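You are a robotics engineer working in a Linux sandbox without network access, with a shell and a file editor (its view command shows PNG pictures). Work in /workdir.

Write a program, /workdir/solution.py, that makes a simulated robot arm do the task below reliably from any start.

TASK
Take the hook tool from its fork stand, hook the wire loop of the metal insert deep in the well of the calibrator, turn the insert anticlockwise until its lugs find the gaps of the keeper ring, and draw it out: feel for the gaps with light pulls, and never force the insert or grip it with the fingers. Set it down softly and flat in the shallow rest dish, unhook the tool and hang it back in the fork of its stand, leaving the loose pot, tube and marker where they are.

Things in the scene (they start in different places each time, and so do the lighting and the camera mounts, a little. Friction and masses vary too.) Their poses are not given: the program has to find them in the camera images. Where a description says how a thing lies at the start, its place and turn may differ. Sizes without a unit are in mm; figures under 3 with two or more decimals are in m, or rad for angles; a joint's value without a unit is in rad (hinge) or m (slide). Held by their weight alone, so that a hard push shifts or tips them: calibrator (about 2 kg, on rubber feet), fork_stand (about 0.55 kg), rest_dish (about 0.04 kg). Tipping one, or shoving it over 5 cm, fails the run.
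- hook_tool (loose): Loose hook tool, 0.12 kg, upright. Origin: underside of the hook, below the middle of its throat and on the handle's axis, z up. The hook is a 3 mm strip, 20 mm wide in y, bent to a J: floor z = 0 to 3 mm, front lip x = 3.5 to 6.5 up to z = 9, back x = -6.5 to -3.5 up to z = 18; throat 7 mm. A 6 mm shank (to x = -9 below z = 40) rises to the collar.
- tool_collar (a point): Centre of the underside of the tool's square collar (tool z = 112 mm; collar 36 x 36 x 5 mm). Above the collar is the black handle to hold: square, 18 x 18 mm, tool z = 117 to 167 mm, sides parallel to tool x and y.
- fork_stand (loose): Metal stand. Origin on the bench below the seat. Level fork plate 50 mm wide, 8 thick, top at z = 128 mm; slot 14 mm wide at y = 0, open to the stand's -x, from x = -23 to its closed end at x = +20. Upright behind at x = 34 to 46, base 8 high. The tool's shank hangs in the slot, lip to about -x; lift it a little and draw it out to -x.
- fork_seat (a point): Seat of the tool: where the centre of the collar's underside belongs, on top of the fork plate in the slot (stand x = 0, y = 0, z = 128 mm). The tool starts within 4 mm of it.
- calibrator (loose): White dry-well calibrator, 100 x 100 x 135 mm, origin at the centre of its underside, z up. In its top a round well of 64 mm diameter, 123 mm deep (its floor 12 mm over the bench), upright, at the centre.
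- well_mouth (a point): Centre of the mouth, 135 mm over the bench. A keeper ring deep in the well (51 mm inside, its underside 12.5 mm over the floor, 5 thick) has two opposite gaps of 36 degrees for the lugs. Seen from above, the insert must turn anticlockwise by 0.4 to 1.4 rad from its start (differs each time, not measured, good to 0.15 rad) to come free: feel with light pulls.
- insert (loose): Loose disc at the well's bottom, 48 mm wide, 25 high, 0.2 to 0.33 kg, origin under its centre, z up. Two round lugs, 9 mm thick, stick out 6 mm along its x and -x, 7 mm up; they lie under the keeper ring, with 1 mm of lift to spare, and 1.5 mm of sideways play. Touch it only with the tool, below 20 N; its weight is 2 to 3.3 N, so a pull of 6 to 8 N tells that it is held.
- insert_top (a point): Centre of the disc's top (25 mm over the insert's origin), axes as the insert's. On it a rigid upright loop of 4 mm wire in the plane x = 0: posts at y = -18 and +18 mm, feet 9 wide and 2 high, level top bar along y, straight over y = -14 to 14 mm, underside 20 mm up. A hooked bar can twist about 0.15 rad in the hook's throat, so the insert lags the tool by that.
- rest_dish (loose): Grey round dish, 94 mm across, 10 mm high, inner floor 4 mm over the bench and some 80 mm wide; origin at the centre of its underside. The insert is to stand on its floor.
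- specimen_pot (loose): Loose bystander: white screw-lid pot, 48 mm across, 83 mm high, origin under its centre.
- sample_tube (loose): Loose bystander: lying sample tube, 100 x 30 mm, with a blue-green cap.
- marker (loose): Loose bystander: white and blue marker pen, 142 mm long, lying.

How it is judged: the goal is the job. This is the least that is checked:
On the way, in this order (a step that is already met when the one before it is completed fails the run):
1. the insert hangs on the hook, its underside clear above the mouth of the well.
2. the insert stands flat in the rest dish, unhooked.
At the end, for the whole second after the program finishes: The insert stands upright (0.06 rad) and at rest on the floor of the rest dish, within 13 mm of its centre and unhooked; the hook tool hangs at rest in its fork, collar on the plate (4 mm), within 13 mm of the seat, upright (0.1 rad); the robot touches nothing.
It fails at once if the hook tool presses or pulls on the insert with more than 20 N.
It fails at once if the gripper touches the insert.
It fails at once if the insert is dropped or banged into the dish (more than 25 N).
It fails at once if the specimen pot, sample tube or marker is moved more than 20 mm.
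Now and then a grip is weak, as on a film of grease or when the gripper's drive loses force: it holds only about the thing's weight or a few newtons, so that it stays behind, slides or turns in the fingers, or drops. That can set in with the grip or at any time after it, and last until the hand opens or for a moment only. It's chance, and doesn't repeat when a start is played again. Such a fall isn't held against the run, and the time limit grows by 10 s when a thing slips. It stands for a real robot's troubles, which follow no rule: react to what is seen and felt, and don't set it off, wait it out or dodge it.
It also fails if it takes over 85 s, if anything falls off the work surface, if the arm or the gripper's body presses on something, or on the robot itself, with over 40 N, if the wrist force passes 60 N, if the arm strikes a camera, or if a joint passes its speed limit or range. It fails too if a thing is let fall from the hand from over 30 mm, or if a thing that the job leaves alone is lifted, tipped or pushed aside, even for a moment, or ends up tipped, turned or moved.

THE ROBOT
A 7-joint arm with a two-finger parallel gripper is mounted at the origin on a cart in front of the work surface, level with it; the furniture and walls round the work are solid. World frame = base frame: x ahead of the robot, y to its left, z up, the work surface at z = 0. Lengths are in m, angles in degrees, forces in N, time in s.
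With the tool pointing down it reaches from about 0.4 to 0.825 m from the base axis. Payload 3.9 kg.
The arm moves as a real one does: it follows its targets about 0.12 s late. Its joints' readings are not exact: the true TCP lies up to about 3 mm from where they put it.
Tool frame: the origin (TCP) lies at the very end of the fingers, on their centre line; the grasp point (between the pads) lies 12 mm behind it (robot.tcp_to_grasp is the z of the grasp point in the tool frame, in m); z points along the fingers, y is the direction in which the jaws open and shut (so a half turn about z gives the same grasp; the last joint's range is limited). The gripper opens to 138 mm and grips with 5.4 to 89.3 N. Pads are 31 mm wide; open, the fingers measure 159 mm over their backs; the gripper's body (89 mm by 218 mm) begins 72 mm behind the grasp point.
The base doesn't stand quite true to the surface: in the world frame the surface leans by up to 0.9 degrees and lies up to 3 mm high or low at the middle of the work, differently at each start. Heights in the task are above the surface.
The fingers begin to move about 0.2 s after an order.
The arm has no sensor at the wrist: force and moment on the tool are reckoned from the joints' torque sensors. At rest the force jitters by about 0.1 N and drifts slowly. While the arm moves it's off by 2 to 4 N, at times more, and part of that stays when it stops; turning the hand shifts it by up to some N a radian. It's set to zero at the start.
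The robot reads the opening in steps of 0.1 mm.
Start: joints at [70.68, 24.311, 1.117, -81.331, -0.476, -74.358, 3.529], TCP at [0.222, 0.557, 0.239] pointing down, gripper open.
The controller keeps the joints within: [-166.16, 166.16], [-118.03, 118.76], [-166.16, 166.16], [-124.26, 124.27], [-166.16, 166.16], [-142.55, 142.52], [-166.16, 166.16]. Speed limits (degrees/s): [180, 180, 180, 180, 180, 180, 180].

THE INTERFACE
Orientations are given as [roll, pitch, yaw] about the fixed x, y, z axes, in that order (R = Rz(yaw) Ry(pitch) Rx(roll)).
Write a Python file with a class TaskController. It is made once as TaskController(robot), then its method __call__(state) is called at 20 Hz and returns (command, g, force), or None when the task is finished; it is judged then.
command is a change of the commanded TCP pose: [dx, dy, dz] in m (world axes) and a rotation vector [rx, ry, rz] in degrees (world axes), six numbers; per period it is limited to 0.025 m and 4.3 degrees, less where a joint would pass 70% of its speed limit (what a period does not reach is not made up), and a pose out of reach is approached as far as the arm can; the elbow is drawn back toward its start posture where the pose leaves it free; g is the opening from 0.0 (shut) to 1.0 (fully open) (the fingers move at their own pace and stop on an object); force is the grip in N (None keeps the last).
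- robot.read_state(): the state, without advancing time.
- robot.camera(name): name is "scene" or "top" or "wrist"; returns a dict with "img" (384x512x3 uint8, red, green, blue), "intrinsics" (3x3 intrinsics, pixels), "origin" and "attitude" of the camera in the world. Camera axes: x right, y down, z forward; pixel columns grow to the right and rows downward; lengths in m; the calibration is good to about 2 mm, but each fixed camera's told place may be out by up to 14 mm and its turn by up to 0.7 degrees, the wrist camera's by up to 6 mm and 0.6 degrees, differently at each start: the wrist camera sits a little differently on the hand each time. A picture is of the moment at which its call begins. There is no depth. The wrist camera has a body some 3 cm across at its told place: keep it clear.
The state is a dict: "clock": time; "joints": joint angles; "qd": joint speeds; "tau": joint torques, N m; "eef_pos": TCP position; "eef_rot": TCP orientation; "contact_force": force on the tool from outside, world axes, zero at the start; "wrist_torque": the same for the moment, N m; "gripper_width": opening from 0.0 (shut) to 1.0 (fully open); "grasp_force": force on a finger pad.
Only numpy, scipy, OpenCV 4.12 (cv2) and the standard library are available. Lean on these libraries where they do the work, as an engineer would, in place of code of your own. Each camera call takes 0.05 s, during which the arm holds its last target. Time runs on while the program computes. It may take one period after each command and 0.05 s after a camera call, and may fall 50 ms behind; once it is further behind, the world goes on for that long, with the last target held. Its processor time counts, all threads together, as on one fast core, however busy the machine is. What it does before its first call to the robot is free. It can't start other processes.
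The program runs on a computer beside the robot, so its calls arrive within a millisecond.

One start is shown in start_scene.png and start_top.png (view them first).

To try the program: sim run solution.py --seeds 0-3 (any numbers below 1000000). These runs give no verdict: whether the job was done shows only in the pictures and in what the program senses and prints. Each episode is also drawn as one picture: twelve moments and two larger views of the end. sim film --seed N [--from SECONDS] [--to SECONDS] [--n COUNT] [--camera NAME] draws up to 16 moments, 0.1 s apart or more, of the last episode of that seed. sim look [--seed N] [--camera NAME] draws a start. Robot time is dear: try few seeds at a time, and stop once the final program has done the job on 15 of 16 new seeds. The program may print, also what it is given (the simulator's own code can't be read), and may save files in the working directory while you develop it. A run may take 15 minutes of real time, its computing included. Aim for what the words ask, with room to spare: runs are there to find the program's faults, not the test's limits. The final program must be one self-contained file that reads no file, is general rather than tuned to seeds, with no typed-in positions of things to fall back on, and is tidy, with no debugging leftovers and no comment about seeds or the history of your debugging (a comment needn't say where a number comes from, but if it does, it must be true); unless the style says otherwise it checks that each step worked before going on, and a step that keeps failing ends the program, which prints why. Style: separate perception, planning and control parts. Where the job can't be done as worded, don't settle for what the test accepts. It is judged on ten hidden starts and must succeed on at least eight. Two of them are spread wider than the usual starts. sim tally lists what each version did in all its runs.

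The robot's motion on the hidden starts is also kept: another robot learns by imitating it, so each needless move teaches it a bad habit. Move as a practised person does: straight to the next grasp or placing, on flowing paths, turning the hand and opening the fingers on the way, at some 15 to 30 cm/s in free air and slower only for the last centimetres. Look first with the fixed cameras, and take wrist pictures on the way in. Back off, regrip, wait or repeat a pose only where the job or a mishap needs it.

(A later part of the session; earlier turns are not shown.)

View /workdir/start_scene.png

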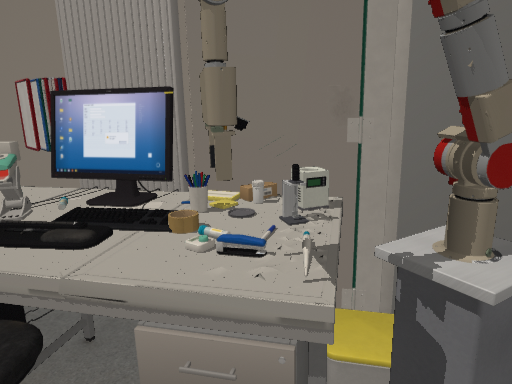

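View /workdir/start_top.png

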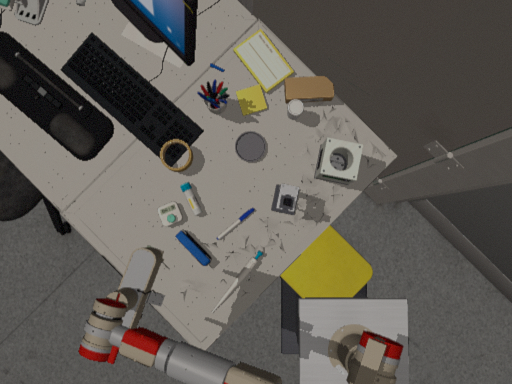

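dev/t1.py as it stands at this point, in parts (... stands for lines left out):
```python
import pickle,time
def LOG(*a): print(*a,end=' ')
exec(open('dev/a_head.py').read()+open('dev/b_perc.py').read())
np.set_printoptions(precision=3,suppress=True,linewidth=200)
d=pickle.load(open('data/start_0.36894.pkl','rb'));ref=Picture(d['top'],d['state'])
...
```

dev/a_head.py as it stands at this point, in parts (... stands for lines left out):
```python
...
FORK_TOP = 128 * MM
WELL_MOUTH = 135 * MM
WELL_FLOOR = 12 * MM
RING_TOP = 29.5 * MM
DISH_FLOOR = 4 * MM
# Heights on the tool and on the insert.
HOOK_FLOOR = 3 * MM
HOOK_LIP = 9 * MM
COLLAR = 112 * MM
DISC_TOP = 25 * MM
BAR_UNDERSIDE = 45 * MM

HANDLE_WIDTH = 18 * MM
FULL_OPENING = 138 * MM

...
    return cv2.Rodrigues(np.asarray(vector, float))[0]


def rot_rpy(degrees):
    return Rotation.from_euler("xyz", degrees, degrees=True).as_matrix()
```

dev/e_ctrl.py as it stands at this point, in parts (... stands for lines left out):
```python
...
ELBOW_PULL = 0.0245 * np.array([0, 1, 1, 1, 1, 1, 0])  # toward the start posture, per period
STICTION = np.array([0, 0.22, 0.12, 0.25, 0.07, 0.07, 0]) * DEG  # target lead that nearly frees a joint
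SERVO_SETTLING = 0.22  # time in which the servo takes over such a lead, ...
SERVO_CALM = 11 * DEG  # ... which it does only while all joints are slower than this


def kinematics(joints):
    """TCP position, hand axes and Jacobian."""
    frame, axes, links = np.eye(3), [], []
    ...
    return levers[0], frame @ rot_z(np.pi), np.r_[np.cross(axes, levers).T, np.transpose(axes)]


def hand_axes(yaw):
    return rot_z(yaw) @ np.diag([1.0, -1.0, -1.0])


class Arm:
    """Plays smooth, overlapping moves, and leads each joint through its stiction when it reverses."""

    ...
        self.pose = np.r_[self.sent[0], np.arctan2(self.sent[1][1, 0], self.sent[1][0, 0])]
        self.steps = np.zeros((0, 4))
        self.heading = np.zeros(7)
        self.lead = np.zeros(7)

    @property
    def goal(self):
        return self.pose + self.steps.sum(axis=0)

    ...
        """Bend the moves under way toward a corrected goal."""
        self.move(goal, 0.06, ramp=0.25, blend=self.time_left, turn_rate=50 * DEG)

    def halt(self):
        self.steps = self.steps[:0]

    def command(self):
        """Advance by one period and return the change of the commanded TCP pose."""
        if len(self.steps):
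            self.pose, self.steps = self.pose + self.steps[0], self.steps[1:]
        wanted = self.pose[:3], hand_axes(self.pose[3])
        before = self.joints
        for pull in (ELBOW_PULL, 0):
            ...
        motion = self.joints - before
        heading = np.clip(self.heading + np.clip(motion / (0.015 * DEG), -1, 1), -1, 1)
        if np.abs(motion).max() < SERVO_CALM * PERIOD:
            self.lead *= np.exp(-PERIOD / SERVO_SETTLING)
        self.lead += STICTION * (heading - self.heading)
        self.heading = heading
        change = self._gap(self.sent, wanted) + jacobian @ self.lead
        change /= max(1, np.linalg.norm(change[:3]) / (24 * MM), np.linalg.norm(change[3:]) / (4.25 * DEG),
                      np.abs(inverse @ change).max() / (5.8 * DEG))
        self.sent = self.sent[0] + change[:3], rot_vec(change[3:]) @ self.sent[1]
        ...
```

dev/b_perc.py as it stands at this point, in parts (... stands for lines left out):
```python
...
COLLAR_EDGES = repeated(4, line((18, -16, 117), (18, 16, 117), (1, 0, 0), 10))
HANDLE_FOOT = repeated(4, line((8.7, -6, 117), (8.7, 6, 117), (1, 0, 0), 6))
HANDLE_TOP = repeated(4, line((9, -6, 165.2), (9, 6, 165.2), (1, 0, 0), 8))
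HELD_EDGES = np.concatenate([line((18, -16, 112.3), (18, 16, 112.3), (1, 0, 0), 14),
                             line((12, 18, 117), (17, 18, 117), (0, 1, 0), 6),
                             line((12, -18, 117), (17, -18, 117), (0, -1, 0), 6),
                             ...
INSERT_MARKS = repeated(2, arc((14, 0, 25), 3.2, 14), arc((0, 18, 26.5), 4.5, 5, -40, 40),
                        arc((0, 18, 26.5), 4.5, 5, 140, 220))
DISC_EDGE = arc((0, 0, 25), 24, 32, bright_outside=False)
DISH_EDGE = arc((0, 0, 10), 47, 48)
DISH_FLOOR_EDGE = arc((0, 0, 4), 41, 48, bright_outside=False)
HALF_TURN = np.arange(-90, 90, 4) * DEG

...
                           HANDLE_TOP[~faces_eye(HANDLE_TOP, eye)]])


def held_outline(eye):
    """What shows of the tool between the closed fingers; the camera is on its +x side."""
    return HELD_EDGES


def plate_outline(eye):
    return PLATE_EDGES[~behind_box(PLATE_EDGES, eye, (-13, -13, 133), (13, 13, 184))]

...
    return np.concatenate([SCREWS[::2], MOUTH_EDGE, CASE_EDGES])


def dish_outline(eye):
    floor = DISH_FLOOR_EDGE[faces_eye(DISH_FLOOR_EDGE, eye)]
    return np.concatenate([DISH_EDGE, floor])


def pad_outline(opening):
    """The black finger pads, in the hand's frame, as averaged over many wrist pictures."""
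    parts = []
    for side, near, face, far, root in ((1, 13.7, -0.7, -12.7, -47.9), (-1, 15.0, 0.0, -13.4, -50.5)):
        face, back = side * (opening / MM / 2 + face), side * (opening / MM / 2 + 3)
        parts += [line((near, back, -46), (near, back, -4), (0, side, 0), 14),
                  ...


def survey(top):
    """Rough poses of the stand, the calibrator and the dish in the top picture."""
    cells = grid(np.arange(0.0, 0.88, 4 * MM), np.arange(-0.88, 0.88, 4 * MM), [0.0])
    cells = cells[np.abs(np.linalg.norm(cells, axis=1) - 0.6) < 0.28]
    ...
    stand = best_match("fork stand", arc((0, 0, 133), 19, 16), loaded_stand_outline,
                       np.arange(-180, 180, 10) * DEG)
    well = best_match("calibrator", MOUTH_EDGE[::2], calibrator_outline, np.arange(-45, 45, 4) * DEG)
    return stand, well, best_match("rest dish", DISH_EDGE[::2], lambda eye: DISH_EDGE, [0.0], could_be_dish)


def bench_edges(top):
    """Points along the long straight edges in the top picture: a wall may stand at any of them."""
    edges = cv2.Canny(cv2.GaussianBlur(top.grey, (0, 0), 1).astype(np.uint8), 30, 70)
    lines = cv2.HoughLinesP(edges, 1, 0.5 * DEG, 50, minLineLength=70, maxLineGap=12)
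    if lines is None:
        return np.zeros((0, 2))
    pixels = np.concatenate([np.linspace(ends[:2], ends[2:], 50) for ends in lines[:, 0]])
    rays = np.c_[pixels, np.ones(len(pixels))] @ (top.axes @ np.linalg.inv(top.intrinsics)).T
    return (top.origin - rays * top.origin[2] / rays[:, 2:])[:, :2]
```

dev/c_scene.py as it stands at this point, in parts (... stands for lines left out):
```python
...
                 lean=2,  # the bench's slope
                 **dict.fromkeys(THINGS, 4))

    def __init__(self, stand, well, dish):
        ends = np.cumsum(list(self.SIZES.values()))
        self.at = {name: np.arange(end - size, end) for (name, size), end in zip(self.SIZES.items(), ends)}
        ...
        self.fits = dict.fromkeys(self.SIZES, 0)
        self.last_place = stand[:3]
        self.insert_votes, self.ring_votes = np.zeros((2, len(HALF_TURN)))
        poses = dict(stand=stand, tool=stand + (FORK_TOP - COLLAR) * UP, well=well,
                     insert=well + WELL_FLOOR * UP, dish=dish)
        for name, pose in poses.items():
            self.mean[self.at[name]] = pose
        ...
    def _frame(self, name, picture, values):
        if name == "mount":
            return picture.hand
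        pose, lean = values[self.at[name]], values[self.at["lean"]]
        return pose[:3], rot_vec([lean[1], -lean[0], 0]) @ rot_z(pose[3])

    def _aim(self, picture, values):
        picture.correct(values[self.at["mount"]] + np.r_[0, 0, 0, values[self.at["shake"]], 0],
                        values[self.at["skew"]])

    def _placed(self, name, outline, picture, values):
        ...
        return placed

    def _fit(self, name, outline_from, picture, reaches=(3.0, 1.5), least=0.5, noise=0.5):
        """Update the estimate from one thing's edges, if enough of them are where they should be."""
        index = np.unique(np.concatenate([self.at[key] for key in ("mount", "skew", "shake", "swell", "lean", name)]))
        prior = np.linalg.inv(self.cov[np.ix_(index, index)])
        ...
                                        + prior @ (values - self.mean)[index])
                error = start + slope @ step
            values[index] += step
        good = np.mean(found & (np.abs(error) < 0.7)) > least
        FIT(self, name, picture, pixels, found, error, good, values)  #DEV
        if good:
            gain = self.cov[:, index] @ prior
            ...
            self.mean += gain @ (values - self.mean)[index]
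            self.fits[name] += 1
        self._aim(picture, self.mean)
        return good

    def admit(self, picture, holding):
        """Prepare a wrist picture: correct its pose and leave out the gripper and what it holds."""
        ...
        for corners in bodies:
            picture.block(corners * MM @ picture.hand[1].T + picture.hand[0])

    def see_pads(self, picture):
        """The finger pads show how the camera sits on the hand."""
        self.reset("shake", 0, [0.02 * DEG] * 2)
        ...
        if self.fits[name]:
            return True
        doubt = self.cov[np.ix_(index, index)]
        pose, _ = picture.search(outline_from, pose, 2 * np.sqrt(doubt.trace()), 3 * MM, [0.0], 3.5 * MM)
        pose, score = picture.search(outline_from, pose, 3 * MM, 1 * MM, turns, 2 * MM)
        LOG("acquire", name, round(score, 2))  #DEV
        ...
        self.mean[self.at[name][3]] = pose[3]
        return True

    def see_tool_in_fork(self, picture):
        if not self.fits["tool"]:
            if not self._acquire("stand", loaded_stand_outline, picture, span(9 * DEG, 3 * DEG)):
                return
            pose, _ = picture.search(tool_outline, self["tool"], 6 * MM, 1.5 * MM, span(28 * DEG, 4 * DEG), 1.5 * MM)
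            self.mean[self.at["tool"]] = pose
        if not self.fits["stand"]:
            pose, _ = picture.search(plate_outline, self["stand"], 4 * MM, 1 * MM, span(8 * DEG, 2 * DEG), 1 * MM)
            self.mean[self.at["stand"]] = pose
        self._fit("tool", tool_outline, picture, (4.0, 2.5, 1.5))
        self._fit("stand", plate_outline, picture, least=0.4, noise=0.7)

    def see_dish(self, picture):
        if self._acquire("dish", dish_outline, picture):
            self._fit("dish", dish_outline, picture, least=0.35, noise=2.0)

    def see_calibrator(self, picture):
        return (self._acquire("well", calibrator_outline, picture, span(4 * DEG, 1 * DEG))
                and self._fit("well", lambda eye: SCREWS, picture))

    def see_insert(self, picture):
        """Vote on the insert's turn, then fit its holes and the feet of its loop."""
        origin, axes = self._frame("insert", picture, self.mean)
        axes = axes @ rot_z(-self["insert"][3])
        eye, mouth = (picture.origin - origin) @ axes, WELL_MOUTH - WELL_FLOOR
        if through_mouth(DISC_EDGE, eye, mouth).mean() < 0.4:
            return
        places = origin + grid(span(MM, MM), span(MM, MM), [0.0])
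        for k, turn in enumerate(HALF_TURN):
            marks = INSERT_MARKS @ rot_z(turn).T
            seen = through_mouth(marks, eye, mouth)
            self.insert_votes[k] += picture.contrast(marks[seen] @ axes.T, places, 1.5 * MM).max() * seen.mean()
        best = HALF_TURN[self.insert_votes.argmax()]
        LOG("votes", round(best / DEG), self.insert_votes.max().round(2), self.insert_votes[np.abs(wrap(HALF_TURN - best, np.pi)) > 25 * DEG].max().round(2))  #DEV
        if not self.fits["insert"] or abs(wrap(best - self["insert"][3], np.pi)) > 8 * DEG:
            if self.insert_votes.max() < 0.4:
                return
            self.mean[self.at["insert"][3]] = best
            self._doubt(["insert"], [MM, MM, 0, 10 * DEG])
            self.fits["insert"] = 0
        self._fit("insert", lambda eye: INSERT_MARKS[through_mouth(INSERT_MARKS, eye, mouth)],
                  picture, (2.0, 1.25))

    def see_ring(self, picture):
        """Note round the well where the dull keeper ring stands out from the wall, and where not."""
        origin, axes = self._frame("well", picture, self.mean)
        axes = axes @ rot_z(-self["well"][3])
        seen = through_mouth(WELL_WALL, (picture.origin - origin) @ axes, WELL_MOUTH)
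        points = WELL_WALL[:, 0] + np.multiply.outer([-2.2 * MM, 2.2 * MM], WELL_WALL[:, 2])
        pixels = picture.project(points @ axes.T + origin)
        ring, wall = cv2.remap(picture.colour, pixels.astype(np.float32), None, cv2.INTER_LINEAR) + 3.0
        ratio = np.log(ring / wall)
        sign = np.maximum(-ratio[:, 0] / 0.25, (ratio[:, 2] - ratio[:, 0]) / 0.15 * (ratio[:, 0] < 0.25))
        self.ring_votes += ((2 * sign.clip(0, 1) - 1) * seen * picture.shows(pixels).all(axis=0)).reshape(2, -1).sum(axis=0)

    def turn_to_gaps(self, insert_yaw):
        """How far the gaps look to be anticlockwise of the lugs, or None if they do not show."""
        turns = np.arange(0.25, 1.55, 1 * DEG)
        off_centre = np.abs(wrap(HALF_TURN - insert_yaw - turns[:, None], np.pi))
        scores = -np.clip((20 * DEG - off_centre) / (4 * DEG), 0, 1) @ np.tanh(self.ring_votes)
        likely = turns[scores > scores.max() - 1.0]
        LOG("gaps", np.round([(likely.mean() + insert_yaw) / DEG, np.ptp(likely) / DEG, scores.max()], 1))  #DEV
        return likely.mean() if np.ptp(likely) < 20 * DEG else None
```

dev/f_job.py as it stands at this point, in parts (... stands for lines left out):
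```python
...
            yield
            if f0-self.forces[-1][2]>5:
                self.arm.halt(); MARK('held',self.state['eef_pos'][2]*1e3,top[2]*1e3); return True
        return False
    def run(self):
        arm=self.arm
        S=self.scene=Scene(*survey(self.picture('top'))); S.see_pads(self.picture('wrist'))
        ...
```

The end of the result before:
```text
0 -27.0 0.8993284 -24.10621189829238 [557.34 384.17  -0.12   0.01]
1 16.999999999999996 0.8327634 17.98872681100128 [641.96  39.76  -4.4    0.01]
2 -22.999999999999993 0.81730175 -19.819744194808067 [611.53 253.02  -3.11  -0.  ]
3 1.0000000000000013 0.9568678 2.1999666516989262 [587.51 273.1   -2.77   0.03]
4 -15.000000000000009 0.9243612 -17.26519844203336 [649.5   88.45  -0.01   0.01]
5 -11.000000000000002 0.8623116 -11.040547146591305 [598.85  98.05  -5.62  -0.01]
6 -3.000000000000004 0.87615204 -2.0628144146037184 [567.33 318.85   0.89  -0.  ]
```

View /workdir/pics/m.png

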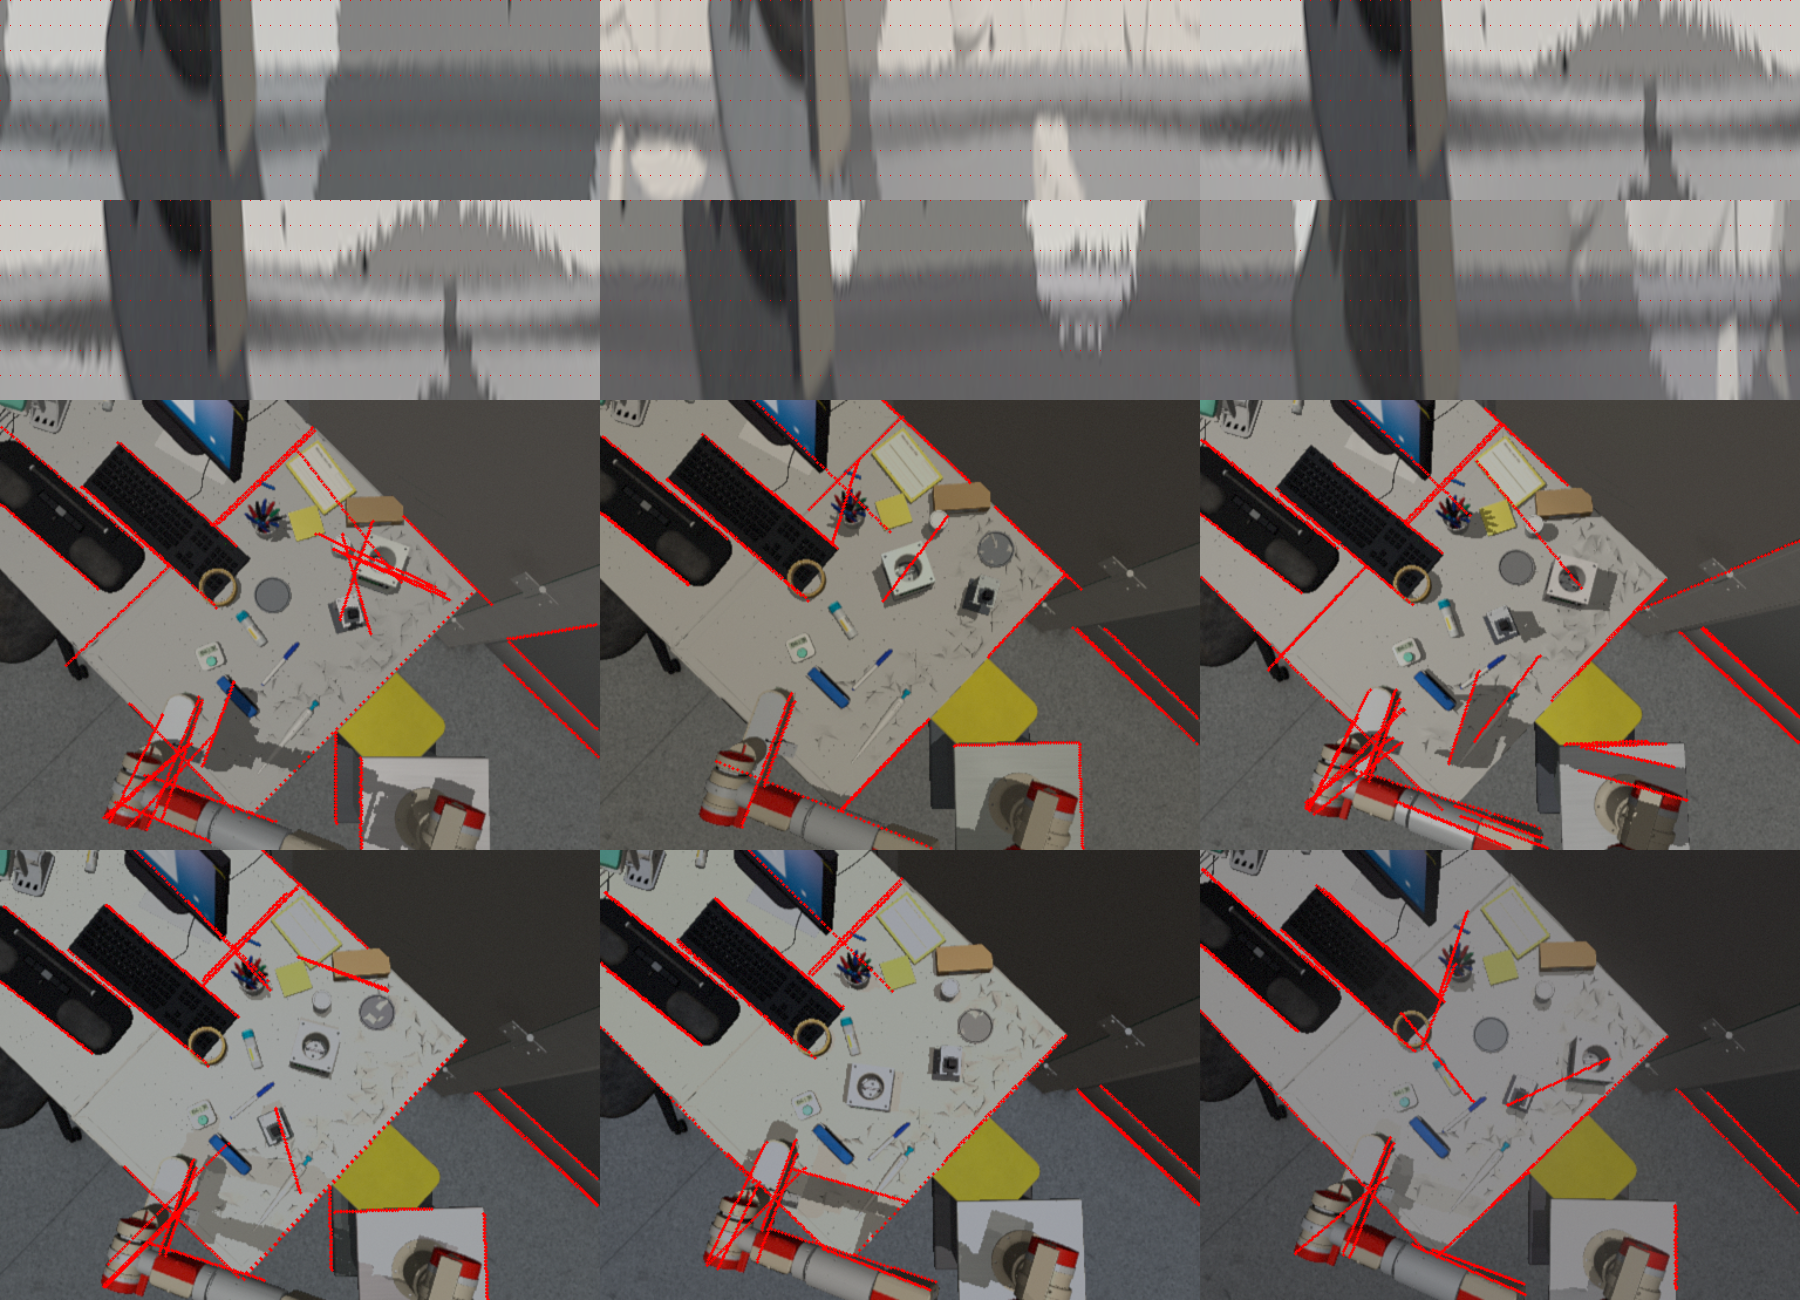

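```bash
cd /workdir; export OMP_NUM_THREADS=1; python3 - <<'E'
s=open('dev/a_head.py').read()
s=s.replace("RING_TOP = 29.5 * MM\n","").replace("HOOK_LIP = 9 * MM\n","").replace("COLLAR = 112 * MM\n","COLLAR = 112 * MM\nGRIP_POINT = 135 * MM\n").replace("BAR_UNDERSIDE = 45 * MM\n","BAR_UNDERSIDE = 45 * MM\nHANG = BAR_UNDERSIDE - HOOK_FLOOR  # from the hook's underside down to that of a hanging insert\n")
s=s.replace('''def rot_rpy''','''def hand_axes(yaw):
    return rot_z(yaw) @ np.diag([1.0, -1.0, -1.0])


def rot_rpy''')
open('dev/a_head.py','w').write(s)

s=open('dev/b_perc.py').read()
a=s.index('def bench_edges')
s=s[:a]+'''def bench_edges(top):
    """Points where the bright bench ends at a large dark area: a wall may stand there."""
    _, dark = cv2.threshold(cv2.medianBlur(top.grey.astype(np.uint8), 5), 0, 1,
                            cv2.THRESH_BINARY_INV | cv2.THRESH_OTSU)
    dark = cv2.morphologyEx(dark, cv2.MORPH_OPEN, cv2.getStructuringElement(cv2.MORPH_ELLIPSE, (61, 61)))
    rows, columns = np.nonzero(dark - cv2.erode(dark, None))
    rays = np.c_[columns, rows, np.ones(len(rows))] @ (top.axes @ np.linalg.inv(top.intrinsics)).T
    return (top.origin - rays * top.origin[2] / rays[:, 2:])[:, :2]


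'''
a=s.index('def dish_outline');b=s.index('def pad_outline')
s=s[:a]+'''def dish_outline(eye):
    return np.concatenate([DISH_EDGE, DISH_INNER_EDGE])


def sunk_insert_outline(eye):
    return INSERT_MARKS[through_mouth(INSERT_MARKS, eye, WELL_MOUTH - WELL_FLOOR)]


'''+s[b:]
a=s.index('def held_outline');b=s.index('def plate_outline');s=s[:a]+s[b:]
s=s.replace("HELD_EDGES =","# What shows of the tool between the closed fingers, with the camera on its +x side.\nHELD_EDGES =")
s=s.replace("DISH_FLOOR_EDGE = arc((0, 0, 4), 41, 48, bright_outside=False)","DISH_INNER_EDGE = arc((0, 0, 10), 43.3, 48)").replace("arc((0, 0, 10), 47, 48)","arc((0, 0, 10), 46.8, 48)")
s=s.replace('''    return stand, well, best_match("rest dish", DISH_EDGE[::2], lambda eye: DISH_EDGE, [0.0], could_be_dish)''','''    insert, _ = top.search(sunk_insert_outline, well + WELL_FLOOR * UP, 3 * MM, MM, HALF_TURN, 2.5 * MM)
    insert[:2] = well[:2]
    dish = best_match("rest dish", DISH_EDGE[::2], lambda eye: DISH_EDGE, [0.0], could_be_dish)
    return stand, well, insert, dish''').replace("the calibrator and the dish in","the calibrator, the insert and the dish in")
open('dev/b_perc.py','w').write(s)

s=open('dev/c_scene.py').read()
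s=s.replace("def __init__(self, stand, well, dish)","def __init__(self, stand, well, insert, dish)").replace(''' well=well,
                     insert=well + WELL_FLOOR * UP, dish=dish)''',' well=well, insert=insert, dish=dish)')
s=s.replace("                 lean=2,","                 held=4,  # the tool's grip point in the hand's frame, and its swing between the pads\n                 lean=2,")
s=s.replace('''        pose, lean = values[self.at[name]], values[self.at["lean"]]
''','''        pose, lean = values[self.at[name]], values[self.at["lean"]]
        if name == "held":
            tcp, hand = picture.hand
            origin, axes = held_frame(pose)
            return tcp + hand @ origin, hand @ axes
''')
s='''def held_frame(held):
    """Origin and axes of the held tool in the hand's frame."""
    axes = rot_vec([0, held[3], 0]) @ hand_axes(0.0)
    return held[:3] - GRIP_POINT * axes[:, 2], axes


'''+s
a=s.index('    def admit');b=s.index('    def see_pads')
s=s[:a]+'''    def admit(self, picture):
        """Correct a wrist picture's pose, and allow for the readings' drift since the last one."""
        drift = 0.3 * MM + 0.005 * np.linalg.norm(picture.hand[0] - self.last_place)
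        self.last_place = picture.hand[0]
        self._doubt(self.THINGS, [drift] * 3)
        self.reset("shake", 0, [0.07 * DEG] * 2)
        self.reset("swell", 0.1, [0.2])
        self._aim(picture, self.mean)

    def mask_hand(self, picture, holding, carrying):
        """Leave the gripper and what hangs from it out of the picture."""
        jaw = picture.opening / MM / 2
        finger = np.r_[grid([-17, 17], [jaw - 1, jaw + 13], [2]), grid([-24, 24], [jaw - 1, jaw + 30], [-85])]
        bodies = [("mount", finger), ("mount", finger * [1, -1, 1]), ("mount", grid([-40, 18], [-110, 110], [-88]))]
        if holding:
            bodies += [("held", grid([-20, 20], [-20, 20], [112, 117])),
                       ("held", grid([-11, 11], [-11, 11], [117, 168])),
                       ("held", grid([-12, 12], [-10, 10], [0, 40]))]
        if carrying:
            bodies.append(("held", arc((0, 0, -20), 29, 12)[:, 0] / MM))
        for name, corners in bodies:
            origin, axes = self._frame(name, picture, self.mean)
            picture.block(corners * MM @ axes.T + origin)

'''+s[b:]
s=s.replace("least=0.35, noise=2.0","least=0.35, noise=1.2").replace('self._acquire("dish", dish_outline','self._acquire("dish", lambda eye: DISH_EDGE')
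s=s.replace("2 * np.sqrt(doubt.trace())","max(2 * np.sqrt(doubt.trace()), 15 * MM)")
a=s.index('    def see_tool_in_fork');b=s.index('    def see_dish')
s=s[:a]+'''    def see_tool_in_fork(self, picture):
        if not self.fits["tool"]:
            if not self._acquire("stand", loaded_stand_outline, picture, span(9 * DEG, 3 * DEG)):
                return False
            self.mean[self.at["tool"]], _ = picture.search(tool_outline, self["tool"], 7.5 * MM, 1.5 * MM,
                                                           span(28 * DEG, 4 * DEG), 1.5 * MM)
        if not self.fits["stand"]:
            self.mean[self.at["stand"]], _ = picture.search(plate_outline, self["stand"], 4 * MM, 1 * MM,
                                                            span(8 * DEG, 2 * DEG), 1 * MM)
        seen = self._fit("tool", tool_outline, picture, (4.0, 2.5, 1.5), least=0.45)
        self.see_fork(picture)
        return seen

    def see_fork(self, picture):
        self._fit("stand", plate_outline, picture, least=0.4, noise=0.7)

    def expect_tool_in_fork(self):
        self.reset("tool", self["stand"] + (FORK_TOP - COLLAR) * UP, [3 * MM, 3 * MM, 1.5 * MM, 10 * DEG])
        self.fits["tool"] = 0

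    def take_hold(self, hand, tool_origin):
        """The fingers have closed on the upright tool, which they centre and square."""
        up = np.r_[-self["lean"], 1.0]
        axes = rot_vec(self["skew"]) @ hand_axes(hand[3])
        x, _, z = (tool_origin + GRIP_POINT * up - hand[:3]) @ axes
        self.reset("held", [x, 0, z, -up @ axes[:, 0]], [MM, MM, MM, DEG])

    def tool_offset(self, height, yaw):
        """From the TCP to the point at this height on the held tool's axis, at this yaw of the hand."""
        origin, axes = held_frame(self["held"])
        return rot_vec(self["skew"]) @ hand_axes(yaw) @ (origin + height * axes[:, 2])

    def see_grip(self, picture, fresh):
        """Check, or on a fresh grip refine, how the tool sits in the fingers. True if it has slipped."""
        def refined(start, sigmas):
            kept = self.mean.copy(), self.cov.copy()
            self.reset("mount", self["mount"], [1e-6] * 6)
            self.reset("shake", 0, [1e-6] * 2)
            self.reset("held", start, sigmas)
            share = self._fit("held", lambda eye: HELD_EDGES, picture, (2.5, 1.5), least=0.2)
            held = self["held"]
            self.mean, self.cov = kept
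            return held, share

        before = self["held"]
        near, share = refined(before, [0.5 * MM, 0.5 * MM, 0.4 * MM, 0.3 * DEG])
        LOG("grip", round(share, 2), near[:3] / MM, np.round(near[3] / DEG, 2))  #DEV
        if share < 0.8:
            far, far_share = refined(self._search_grip(picture), [2 * MM, 0.3 * MM, 3 * MM, 1 * DEG])
            LOG("  far", round(far_share, 2), far[:3] / MM, np.round(far[3] / DEG, 2))  #DEV
            if far_share > max(share + 0.15, 0.5):
                near, share = far, far_share
        slipped = share > 0.5 and np.any(np.abs(near - before) > [2 * MM, 2 * MM, (2.5 if fresh else 1.5) * MM, 2.5 * DEG])
        if slipped or (fresh and share > 0.5):
            self.mean[self.at["held"]] = near
        return slipped

    def _search_grip(self, picture):
        """Where the tool may have slid and swung to between the pads."""
        held, (tcp, hand) = self["held"], picture.hand
        places = grid(held[0] + span(4 * MM, MM), [held[1]], np.arange(-19, 30, 1.5) * MM)
        best = held, -1.0
        for swing in span(20 * DEG, 2 * DEG):
            origin, axes = held_frame(np.r_[0, 0, 0, held[3] + swing])
            scores = picture.contrast(HELD_EDGES @ (hand @ axes).T, tcp + (places + origin) @ hand.T, 0.9 * MM)
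            scores -= 0.5 * abs(swing) + 10 * np.abs(places[:, 0] - held[0])
            if scores.max() > best[1]:
                best = np.r_[places[scores.argmax()], held[3] + swing], scores.max()
        return best[0]

'''+s[b:]
s=s.replace('''        """Update the estimate from one thing's edges, if enough of them are where they should be."""''','''        """Update the estimate from a thing's edges. Returns the share that fits; 0 if under least."""''')
s=s.replace('''            return False
        values =''','''            return 0.0
        values =''').replace('''        good = np.mean(found & (np.abs(error) < 0.7)) > least
''','''        share = np.mean(found & (np.abs(error) < 0.7))
        good = share > least
''').replace("        return good\n","        return share if good else 0.0\n")
s=s.replace('''        FIT(self''','''        if name != "held": FIT(self''')
s=s.replace('''self._fit("insert", lambda eye: INSERT_MARKS[through_mouth(INSERT_MARKS, eye, mouth)],
                  picture, (2.0, 1.25))''','self._fit("insert", sunk_insert_outline, picture, (2.0, 1.25))')
a=s.index('    def turn_to_gaps')
s=s[:a]+'''    def forget_insert(self):
        """The insert may have been moved in the well."""
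        self.insert_votes[:] = 0
        self.fits["insert"] = 0

    def gap_evidence(self, yaws):
        """How much the pictures speak for the ring's gaps lying at each of these yaws."""
        off_centre = np.abs(wrap(HALF_TURN - yaws[:, None], np.pi))
        return -np.clip((20 * DEG - off_centre) / (4 * DEG), 0, 1) @ np.tanh(self.ring_votes)


def find_free_insert(picture, pose, reach):
    """The pose of the insert, out of the well, near the given one; None if it is not there."""
    pose, score = picture.search(lambda eye: INSERT_MARKS, pose, reach, MM, span(16 * DEG, 4 * DEG), 1.5 * MM)
    shown = picture.share_shown(INSERT_MARKS[:, 0] @ rot_z(pose[3]).T + pose[:3])
    LOG("free insert", round(score, 2), round(shown, 2), pose[:3] / MM)  #DEV
    return pose if score > 0.5 * max(shown, 0.3) else None


'''
open('dev/c_scene.py','w').write(s)

s=open('dev/e_ctrl.py').read()
a=s.index('def hand_axes');b=s.index('class Arm');s=s[:a]+s[b:]
s=s.replace('''        self.lead = np.zeros(7)
''','''        self.lead = np.zeros(7)
        self.trail = deque([np.r_[-PERIOD, self.pose]], maxlen=24)
        self.measured, self.error = self.pose, np.zeros(6)
''')
s=s.replace('''    def halt(self):
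        self.steps = self.steps[:0]

    def command(self):''','''    def brake(self):
        """Come to rest along the path."""
        steps = self.steps[:5]
        self.steps = steps * np.linspace(0.85, 0.1, 5)[:len(steps), None]

    def recoil(self):
        """Drop all moves and ask for the place where the hand is, which relieves a contact."""
        self.steps = np.r_[(self.measured - self.pose)[:3], 0.0][None]

    def sense(self, state):
        """Note the hand's pose and how far that is from where the lagging servo should have it."""
        position, axes = np.array(state["eef_pos"]), rot_rpy(state["eef_rot"])
        self.measured = np.r_[position, self.pose[3] + wrap(np.arctan2(axes[1, 0], axes[0, 0]) - self.pose[3])]
        times, *courses = np.transpose(self.trail)
        due = np.array([np.interp(state["clock"] - SERVO_LAGS, times, course).mean() for course in courses])
        self.error = self._gap((position, axes), (due[:3], hand_axes(due[3])))

    def command(self, clock):''')
s=s.replace('''        if len(self.steps):
            self.pose, self.steps = self.pose + self.steps[0], self.steps[1:]
''','''        self.trail.append(np.r_[clock + 1e-3, self.pose])
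        if len(self.steps):
            self.pose, self.steps = self.pose + self.steps[0], self.steps[1:]
        self.trail.append(np.r_[clock + PERIOD - 1e-3, self.pose])
''')
s=s.replace('''SERVO_SETTLING)
''','''SERVO_SETTLING)
        else:
            self.lead += TRIM_RATE * PERIOD * inverse @ self.error
            self.lead = np.clip(self.lead, -3 * STICTION, 3 * STICTION)
''').replace('''slower than this
''','''slower than this
SERVO_LAGS = np.array([0.075, 0.09, 0.115, 0.18])  # the hand is at the mean of its targets this long ago
TRIM_RATE = 3.0  # per second, at which the tracking error is fed back in faster motion
''')
s+='''class ForceSense:
    """Changes of the force on the tool; its readings are too biased to be used as they are."""

    def __init__(self):
        self.recent = deque([np.zeros(3)], maxlen=16)
        self.zero = 0.0

    def sense(self, state):
        self.recent.append(np.array(state["contact_force"]))

    def tare(self):
        self.zero = np.mean(np.array(self.recent)[-6:, 2])

    @property
    def push(self):
        """Upward force on the tool since the last tare; a pull is negative."""
        return self.recent[-1][2] - self.zero

    @property
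    def knock(self):
        """Sideways force that has come on within the last half second or so."""
        return np.linalg.norm((self.recent[-1] - np.median(np.array(self.recent)[:10], axis=0))[:2])


'''
open('dev/e_ctrl.py','w').write(s)
E
cat > dev/d_plan.py <<'E'
# ======================================================================================
# Planning
# ======================================================================================
GRIP_DEPTH = 124 * MM  # tool height at which the fingers end
WRIST_RANGE = 155 * DEG  # of the last joint, with a margin
TWIST_LAG = 0.15  # of the insert behind the hook
GAP_TURNS = np.arange(0.25, 1.55, 1 * DEG)  # turns at which the insert may come free
HOOK_ASIDE = 15 * MM  # the hook passes the bar this far beside it ...
HOOK_UNDER = DISC_TOP + 6 * MM  # ... and at this height over the insert's underside
FORK_FRONT = 44 * MM  # this far before the seat the hook clears the fork plate
CRUISE = WELL_MOUTH + 25 * MM  # what hangs from the hand travels at this height


def workable_yaw(place, yaw, preferred, room=0.0):
    """Of this yaw and its half turns, the nearest to preferred that leaves room to turn anticlockwise."""
    yaws = wrap(yaw, np.pi) + np.pi * np.arange(-1, 2)
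    last_joint = np.arctan2(place[1], place[0]) - yaws
    yaws = yaws[(last_joint <= WRIST_RANGE) & (last_joint - room >= -WRIST_RANGE)]
    return yaws[np.abs(yaws - preferred).argmin()]


def yaw_clear_of_walls(place, preferred, walls):
    """The yaw nearest to preferred at which the gripper's body and camera keep off the walls."""
    near = (walls - place[:2])[np.linalg.norm(walls - place[:2], axis=1) < 0.2]
    if not len(near):
        return preferred

    def merit(yaw):
        x, y = (near @ hand_axes(yaw)[:2, :2]).T / MM
        body = np.hypot(x, np.maximum(np.abs(y) - 65, 0)) - 45
        camera = np.hypot(x - 76, y - 16) - 25
        return min(body.min(), camera.min(), 25) - 5 * abs(yaw - preferred)

    yaws = preferred + span(80 * DEG, 5 * DEG)
    return max(yaws[np.abs(np.arctan2(place[1], place[0]) - yaws) <= WRIST_RANGE], key=merit)


class Planner:
    """Hand goals for the present estimate of the scene.

    The jaws close along the tool's x: they then centre the hook's narrow throat, and the wrist
    camera sees it from the side.
    """

    def __init__(self, scene, walls):
        self.scene, self.walls = scene, walls
        self.lip_turn = 0.0  # from the hand's yaw to the way the hook's lip points

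    def grasp(self, preferred):
        tool = self.scene["tool"]
        up = np.r_[-self.scene["lean"], 1.0]
        return np.r_[tool[:3] + GRIP_DEPTH * up, preferred + wrap(tool[3] + np.pi / 2 - preferred, np.pi)]

    def grasp_yaw(self):
        """The way round to take the tool that needs the least turning on the way to the well."""
        well, stand = self.scene["well"], self.scene["stand"]
        return workable_yaw(stand, stand[3] + np.pi / 2, self.hooking_yaw(np.arctan2(well[1], well[0]) - 50 * DEG))

    def note_grasp(self, yaw):
        self.lip_turn = np.copysign(np.pi / 2, wrap(self.scene["stand"][3] + np.pi - yaw))

    def hooking_yaw(self, preferred):
        insert = self.scene["insert"]
        return workable_yaw(insert, insert[3] + np.pi / 2, preferred, GAP_TURNS[-1] + TWIST_LAG)

    def hanging_yaw(self):
        stand = self.scene["stand"]
        bearing = np.arctan2(stand[1], stand[0])
        return bearing + np.clip(wrap(stand[3] + np.pi - self.lip_turn - bearing), -WRIST_RANGE, WRIST_RANGE)

    def dish_yaw(self, yaw):
        """Part of the way from this yaw to that for hanging up the tool, as far as walls allow."""
        return yaw_clear_of_walls(self.scene["dish"], (yaw + self.hanging_yaw()) / 2, self.walls)

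    def hook_at(self, name, height, yaw, aside=0.0):
        """The hook's underside at a height over a thing's origin, drawn back from its lip by aside."""
        place = self.scene[name][:3] + rot_z(yaw + self.lip_turn) @ [-aside, 0, height]
        place[:2] -= self.scene["lean"] * BAR_UNDERSIDE
        return np.r_[place - self.scene.tool_offset(0.0, yaw), yaw]

    def collar_at(self, before, above, yaw):
        """The collar before and above the fork's seat."""
        stand = self.scene["stand"]
        place = stand[:3] + rot_z(stand[3]) @ [-before, 0, FORK_TOP + above]
        place[:2] -= self.scene["lean"] * FORK_TOP
        return np.r_[place - self.scene.tool_offset(COLLAR, yaw), yaw]

    def next_turn(self, start_yaw, tried):
        """The insert's turn for the next pull: the least of the likeliest that are not yet tried."""
        merit = self.scene.gap_evidence(start_yaw + GAP_TURNS)
        for turn in tried:
            merit[np.abs(GAP_TURNS - turn) < 0.13] = -np.inf
        if not np.isfinite(merit.max()):
            raise StepFailed("the insert is held at every turn")
        likely = GAP_TURNS[merit > merit.max() - 1]
        LOG("likely", likely[[0, -1]], merit.max().round(1))  #DEV
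        return likely[likely < likely[0] + 0.17].mean()


E
cat > dev/f_job.py <<'E'
# ======================================================================================
# The job
# ======================================================================================
GRIP_FORCE = 45.0
APPROACH_OPENING = 60 * MM
REGRIP_OPENING = 26 * MM  # the standing tool cannot topple between the jaws
LIGHT_PULL = 6.0
TOUCH = 4.0
OBSTRUCTION = 10.0
TRIES = 4


class Setback(Exception):
    """A step has gone wrong in a way that another try may mend."""


class Slipped(Setback):
    """The grip has weakened, or the tool has moved in the fingers."""


class TaskController:
    """Runs the steps. Each is a generator that yields once per period and returns the next step."""

    def __init__(self, robot):
        self.robot = robot
        self.arm, self.force = Arm(), ForceSense()
        self.state = self.scene = self.plan = None
        self.opening = FULL_OPENING
        self.holding = self.carrying = False
        self.fresh_grip = False  # not yet seen by the camera
        self.weak_grip = False  # known, and being dealt with
        self.insert_start = None  # the insert's yaw as found
        self.turned, self.tried = 0.0, []  # its turn since then, and the turns at which it was held
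        self.ring_stop = HANG + 1 * MM  # hook height over the insert's seat at which the ring holds it
        self.slack_force = 0.0  # force reading while the empty hook rises
        self.job = self._run()

    def __call__(self, state):
        self.state = state
        self.arm.sense(state)
        self.force.sense(state)
        try:
            next(self.job)
        except StopIteration:
            return None
        except StepFailed as failure:
            print(f"Stopped: {failure}.")
            return None
        return self.arm.command(self.robot.read_state()["clock"]), self.opening / FULL_OPENING, GRIP_FORCE

    def _run(self):
        top = self._picture("top")
        self.scene = Scene(*survey(top))
        self.plan = Planner(self.scene, bench_edges(top))
        if not self.scene.see_pads(self._picture("wrist")):
            raise StepFailed("the wrist camera does not show the finger pads")
        step, failures = self.take_tool, Counter()
        while step:
            MARK(step.__name__)  #DEV
            try:
                step = yield from step()
            except Setback as setback:
                print(f"{step.__name__}: {setback}")
                MARK("SETBACK", setback)  #DEV
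                failures[step.__name__] += 1
                if failures[step.__name__] >= TRIES:
                    raise StepFailed(f"{step.__name__} keeps failing: {setback}") from None
                step = self._recovery(step, setback)
        print("Done: the insert stands in the dish and the tool hangs in its fork.")

    # ---- Waiting and looking -----------------------------------------------------------

    @property
    def _width(self):
        return self.state["gripper_width"] * FULL_OPENING

    @property
    def _firm(self):
        return self.state["grasp_force"] > GRIP_FORCE / 2 and abs(self._width - HANDLE_WIDTH) < 3 * MM

    def _tick(self, guarded=False):
        """Let a period pass, watching the grip and, if guarded, the force."""
        yield
        if self.holding and not self.weak_grip and not self._firm:
            raise Slipped("the grip has lost its force")
        if guarded and max(abs(self.force.push), self.force.knock) > OBSTRUCTION:
            self.arm.recoil()
            raise Setback("the tool has run into something")

    def _follow(self, time_left=0.0, guarded=False):
        """Follow the planned moves until only this much time is left of them."""
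        while self.arm.time_left > time_left + PERIOD / 2:
            yield from self._tick(guarded)

    def _wait_for(self, condition, timeout, guarded=False):
        for _ in range(round(timeout / PERIOD)):
            if condition():
                break
            yield from self._tick(guarded)
        return condition()

    def _steady(self, tolerance, guarded=False):
        """Go on as soon as the arm no longer sways off its path."""
        yield from self._wait_for(lambda: np.linalg.norm(self.arm.error[:3]) < tolerance, 1.0, guarded)

    def _feel(self, goal, speed, felt):
        """Creep to the goal, or until the force tells of a contact. True on contact."""
        self.arm.move(goal, speed, ramp=0.1, blend=0.15)
        yield from self._wait_for(lambda: felt() or not self.arm.time_left, 15.0)
        if felt():
            self.arm.recoil()
        return felt()

    def _picture(self, name):
        state = self.robot.read_state()
        return Picture(self.robot.camera(name), state)

    def _look(self):
        """A wrist picture, which also serves to check the tool's place in the fingers."""
        picture = self._picture("wrist")
        self.scene.admit(picture)
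        if self.holding:
            fresh, self.fresh_grip = self.fresh_grip, False
            if self.scene.see_grip(picture, fresh) and not self.weak_grip:
                raise Slipped("the tool has moved in the fingers")
        self.scene.mask_hand(picture, self.holding, self.carrying)
        return picture

    def _look_into_well(self):
        picture = self._look()
        if self.scene.see_calibrator(picture):
            self.scene.see_insert(picture)
            self.scene.see_ring(picture)
        return picture

    # ---- Small actions -----------------------------------------------------------------

    def _travel(self, goal):
        self.arm.move(goal, 0.28, ramp=0.55, blend=0.35)

    def _close_on_tool(self, tool_origin):
        self.opening = 0.0
        yield from self._wait_for(lambda: self._firm, 0.9)
        if abs(self._width - HANDLE_WIDTH) > 3 * MM:
            raise Setback("the fingers have missed the handle")
        self.scene.take_hold(self.arm.measured, tool_origin)
        self.holding, self.fresh_grip, self.weak_grip = True, True, False

    def _let_go(self, opening):
        self.holding, self.opening = False, opening
        if not (yield from self._wait_for(lambda: self._width > HANDLE_WIDTH + 6 * MM, 2.0)):
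            raise StepFailed("the fingers do not open")

    def _pull(self, goal):
        """Lift the hook slowly to the goal. True if the insert is held, and so stops it."""
        held = yield from self._feel(goal, 2.5 * MM, lambda: self.force.push < -LIGHT_PULL)
        MARK("held" if held else "free", np.round(self.force.push, 1), (self.arm.measured - self.plan.hook_at("insert", self.ring_stop, goal[3]))[:3] / MM)  #DEV
        return held

    def _withdraw_hook(self, name, floor):
        """From under the bar of the insert, which stands at floor over a thing's origin: aside and up."""
        yaw = self.arm.goal[3]
        self.arm.move(self.plan.hook_at(name, floor + HOOK_UNDER, yaw, HOOK_ASIDE), 0.04, ramp=0.25, blend=0.1)
        yield from self._follow(0.1, guarded=True)
        self.arm.move(self.plan.hook_at(name, CRUISE, yaw, HOOK_ASIDE), 0.22, ramp=0.45, blend=0.1)

    # ---- Steps -------------------------------------------------------------------------

    def take_tool(self):
        arm, scene, plan = self.arm, self.scene, self.plan
        yaw = plan.grasp_yaw()
        self.opening = APPROACH_OPENING
        hover = (arm.goal - plan.grasp(yaw))[2] * UP
        self._travel(plan.grasp(yaw) + hover)
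        for time_left in (0.85, 0.45):
            yield from self._follow(time_left)
            picture = self._look()
            if scene.see_tool_in_fork(picture):
                arm.steer(np.r_[plan.grasp(yaw)[:2], arm.goal[2], plan.grasp(yaw)[3]])
                yield
                scene.see_dish(picture)
                yield
                if scene.see_calibrator(picture):
                    scene.see_ring(picture)
        if not scene.fits["tool"]:
            raise Setback("the wrist camera does not show the tool in the fork")
        arm.move(plan.grasp(yaw), 0.15, blend=0.4)
        yield from self._follow(0.6)
        scene.see_tool_in_fork(self._look())
        arm.steer(plan.grasp(yaw))
        return self.grip_tool

    def grip_tool(self):
        arm, scene, plan = self.arm, self.scene, self.plan
        yaw = arm.goal[3]
        self.force.tare()
        yield from self._follow(guarded=True)
        yield from self._steady(2 * MM)
        scene.see_tool_in_fork(self._look())
        if np.linalg.norm((plan.grasp(yaw) - arm.goal)[:3]) > 3 * MM:
            arm.steer(plan.grasp(yaw))
            yield from self._follow()
        yield from self._close_on_tool(scene["tool"][:3])
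        plan.note_grasp(yaw)
        self.force.tare()
        arm.move(plan.collar_at(0, 8 * MM, yaw), 0.05, ramp=0.22)
        yield from self._follow(guarded=True)
        self._look()
        return self.leave_fork

    def leave_fork(self):
        yaw = self.arm.goal[3]
        self.arm.move(self.plan.collar_at(FORK_FRONT, 30 * MM, yaw), 0.14, ramp=0.3)
        yield from self._follow(0.4, guarded=True)
        self.arm.move(self.plan.collar_at(FORK_FRONT, CRUISE + COLLAR - FORK_TOP, yaw), 0.25, ramp=0.35, blend=0.4)
        yield from self._follow(0.35, guarded=True)
        return self.enter_well

    def enter_well(self):
        arm, scene, plan = self.arm, self.scene, self.plan
        first_yaw = plan.hooking_yaw(arm.goal[3])

        def beside_bar(height):
            yaw = first_yaw + wrap(scene["insert"][3] + np.pi / 2 - first_yaw, np.pi)
            return plan.hook_at("insert", height, yaw, HOOK_ASIDE)

        self._travel(beside_bar(CRUISE - WELL_FLOOR))
        for time_left in (0.65, 0.3):
            yield from self._follow(time_left)
            picture = self._look_into_well()
            if time_left > 0.5:
                arm.steer(beside_bar(CRUISE - WELL_FLOOR))
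                yield from self._tick()
                scene.see_dish(picture)
        if not scene.fits["insert"]:
            yield from self._follow()
            self._look_into_well()
            if not scene.fits["insert"]:
                raise Setback("the wrist camera does not show the insert in the well")
        arm.move(beside_bar(BAR_UNDERSIDE + 8 * MM), 0.14, blend=0.3)
        yield from self._follow(0.65)
        self._look_into_well()
        arm.steer(beside_bar(BAR_UNDERSIDE + 8 * MM))
        self.force.tare()
        arm.move(beside_bar(HOOK_UNDER), 0.04, ramp=0.3, blend=0.35)
        yield from self._follow(0.15, guarded=True)
        self._look_into_well()
        if self.insert_start is None:
            self.insert_start = scene["insert"][3]
        self.turned = (scene["insert"][3] - self.insert_start + 0.7) % np.pi - 0.7
        return self.hook_insert

    def hook_insert(self):
        """Slide the hook under the bar and lift it until the keeper ring is felt."""
        arm, plan, yaw = self.arm, self.plan, self.arm.goal[3]
        yield from self._steady(2.5 * MM, guarded=True)
        arm.move(plan.hook_at("insert", HOOK_UNDER, yaw), 0.03, ramp=0.3, blend=0.15)
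        yield from self._follow(0.1, guarded=True)
        yield from self._steady(1.2 * MM, guarded=True)
        arm.move(plan.hook_at("insert", self.ring_stop - 3 * MM, yaw), 0.015, ramp=0.25, blend=0.1)
        yield from self._follow(0.15, guarded=True)
        self.force.tare()
        self.slack_force = self.force.zero
        if self.turned > GAP_TURNS[0]:
            return self.free_insert
        if not (yield from self._pull(plan.hook_at("insert", self.ring_stop + 5 * MM, yaw))):
            self._look()
            raise Setback("the hook has missed the loop")
        self.ring_stop += (arm.measured - plan.hook_at("insert", self.ring_stop, yaw))[2]
        return self.free_insert

    def free_insert(self):
        """Turn the insert on a slack hook and try it with a light pull, until it comes."""
        arm, plan = self.arm, self.plan
        start = arm.goal[3] - self.turned
        start += wrap(self.insert_start + np.pi / 2 - start, np.pi)

        def over_stop(height, yaw):
            return plan.hook_at("well", WELL_FLOOR + self.ring_stop + height, yaw)

        while True:
            arm.move(over_stop(-2.2 * MM, arm.goal[3]), 0.02, ramp=0.15, blend=0.05)
            before = self.turned
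            for _ in range(3):
                turn = plan.next_turn(self.insert_start, self.tried)
                if self.turned != before and abs(turn - self.turned) < 0.06:
                    break
                yaw = start + turn + np.copysign(TWIST_LAG, turn - self.turned + 0.06)
                arm.move(over_stop(-2.2 * MM, yaw), 0.02, blend=0.4 if self.turned != before else 0.15,
                         turn_rate=45 * DEG)
                self.turned = turn
                yield from self._follow(0.35, guarded=True)
                self.scene.see_ring(self._look())
            yield from self._follow(guarded=True)
            self.force.tare()
            self.force.zero = min(self.force.zero, self.slack_force + 0.5)
            if not (yield from self._pull(over_stop(2.5 * MM, yaw))):
                self._look()
                return self.draw_out
            self.tried.append(self.turned)

    def draw_out(self):
        arm, plan, yaw = self.arm, self.plan, self.arm.goal[3]
        arm.move(plan.hook_at("well", WELL_FLOOR + HANG + 20 * MM, yaw), 0.02, ramp=0.3)
        arm.move(plan.hook_at("well", CRUISE + HANG, yaw), 0.15, blend=0.3)
        yield from self._follow(0.4, guarded=True)
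        picture = self._look()
        hanging = np.r_[picture.hand[0] + self.scene.tool_offset(0.0, yaw), yaw + np.pi / 2] - HANG * UP
        if find_free_insert(picture, hanging, 5 * MM) is None:
            raise Setback("the insert does not hang on the hook")
        self.carrying = True
        return self.set_down

    def set_down(self):
        arm, scene, plan = self.arm, self.scene, self.plan
        yaw = plan.dish_yaw(arm.goal[3])
        touching = DISH_FLOOR + HANG
        if np.linalg.norm((plan.hook_at("dish", 0, yaw) - arm.goal)[:2]) > 12 * MM:
            self._travel(plan.hook_at("dish", CRUISE + HANG, yaw))
            yield from self._follow(0.35)
            scene.see_dish(self._look())
        else:
            yaw = arm.goal[3]
        if (arm.goal - plan.hook_at("dish", touching + 8 * MM, yaw))[2] > 0:
            arm.move(plan.hook_at("dish", touching + 8 * MM, yaw), 0.2, ramp=0.45, blend=0.3)
            yield from self._follow(0.5)
            scene.see_dish(self._look())
            if not scene.fits["dish"]:
                raise Setback("the wrist camera does not show the dish")
            arm.steer(plan.hook_at("dish", touching + 8 * MM, yaw))
        yield from self._follow(0.3)
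        self.force.tare()
        arm.move(plan.hook_at("dish", DISH_FLOOR + HOOK_UNDER, yaw), 0.022, ramp=0.2, blend=0.3)
        yield from self._follow(0.1, guarded=True)
        self.carrying = False
        if self.weak_grip:
            raise Slipped("the grip is still weak")
        self._look()
        return self.unhook

    def unhook(self):
        yield from self._withdraw_hook("dish", DISH_FLOOR)
        yield from self._follow(0.45)
        standing = np.r_[self.scene["dish"][:3], self.arm.goal[3] + np.pi / 2] + DISH_FLOOR * UP
        if find_free_insert(self._look(), standing, 8 * MM) is None:
            raise Setback("the insert does not stand in the dish")
        return self.return_tool

    def return_tool(self):
        arm, plan, yaw = self.arm, self.plan, self.plan.hanging_yaw()
        self._travel(plan.collar_at(FORK_FRONT, CRUISE + COLLAR - FORK_TOP, yaw))
        arm.move(plan.collar_at(FORK_FRONT, 30 * MM, yaw), 0.2, blend=0.35)
        yield from self._follow(0.55)
        self.scene.see_fork(self._look())
        arm.steer(plan.collar_at(FORK_FRONT, 30 * MM, yaw))
        self.force.tare()
        yield from self._follow(0.3, guarded=True)
        yield from self._steady(3 * MM, guarded=True)
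        return self.hang_tool

    def hang_tool(self):
        self.arm.move(self.plan.collar_at(0, 5 * MM, self.arm.goal[3]), 0.08, ramp=0.35, blend=0.3)
        yield from self._follow(0.15, guarded=True)
        yield from self._seat_tool()
        if not self.delivered:
            return self.regrip_in_fork
        self.arm.move(self.arm.goal + 70 * MM * UP, 0.2, ramp=0.35)
        yield from self._follow()
        seen = self.scene.see_tool_in_fork(self._look())
        off_seat = self.scene["tool"] - self.scene["stand"] - (FORK_TOP - COLLAR) * UP
        LOG("off seat", off_seat[:3] / MM)  #DEV
        if not seen or np.linalg.norm(off_seat[:3]) > 10 * MM:
            raise StepFailed("the tool is not seen in its seat after it was let go")
        return None

    def _seat_tool(self):
        self.force.tare()
        yield from self._feel(self.plan.collar_at(0, -1 * MM, self.arm.goal[3]), 0.012,
                              lambda: self.force.push > TOUCH)
        yield from self._let_go(APPROACH_OPENING)
        self.scene.expect_tool_in_fork()

    # ---- Recovery ----------------------------------------------------------------------

    def regrip_in_fork(self):
        yield from self._wait_for(lambda: self._width > APPROACH_OPENING - 3 * MM, 1.0)
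        if self.scene.see_tool_in_fork(self._look()):
            self.arm.steer(self.plan.grasp(self.arm.goal[3]))
            return self.grip_tool
        self.arm.move(self.arm.goal + (self.plan.grasp(0.0)[2] + 70 * MM - self.arm.goal[2]) * UP, 0.2)
        return self.take_tool

    def _regrip_standing(self, name, floor, doubt=0.0):
        """Stand the tool on the insert, which is at floor or up to doubt higher, and grip it anew."""
        arm, plan, yaw = self.arm, self.plan, self.arm.goal[3]

        def lowered_to(height):
            return arm.goal + min((plan.hook_at(name, floor + DISC_TOP + height, yaw) - arm.goal)[2], 0) * UP

        self.force.tare()
        arm.move(lowered_to(doubt + 4 * MM), 0.06, ramp=0.3)
        yield from self._follow(0.15, guarded=True)
        self.force.tare()
        yield from self._feel(lowered_to(-3 * MM), 5 * MM, lambda: self.force.push > TOUCH)
        self._look()
        standing = arm.measured[:3] + self.scene.tool_offset(0.0, yaw)
        handle = arm.measured[:3] + self.scene.tool_offset(GRIP_DEPTH, yaw)
        yield from self._let_go(REGRIP_OPENING)
        arm.move(np.r_[handle, yaw], 0.08, ramp=0.2)
        yield from self._follow()
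        yield from self._close_on_tool(standing)
        self.force.tare()

    def _recovery(self, step, setback):
        return partial(self.recover, step, isinstance(setback, Slipped))
E
echo
```

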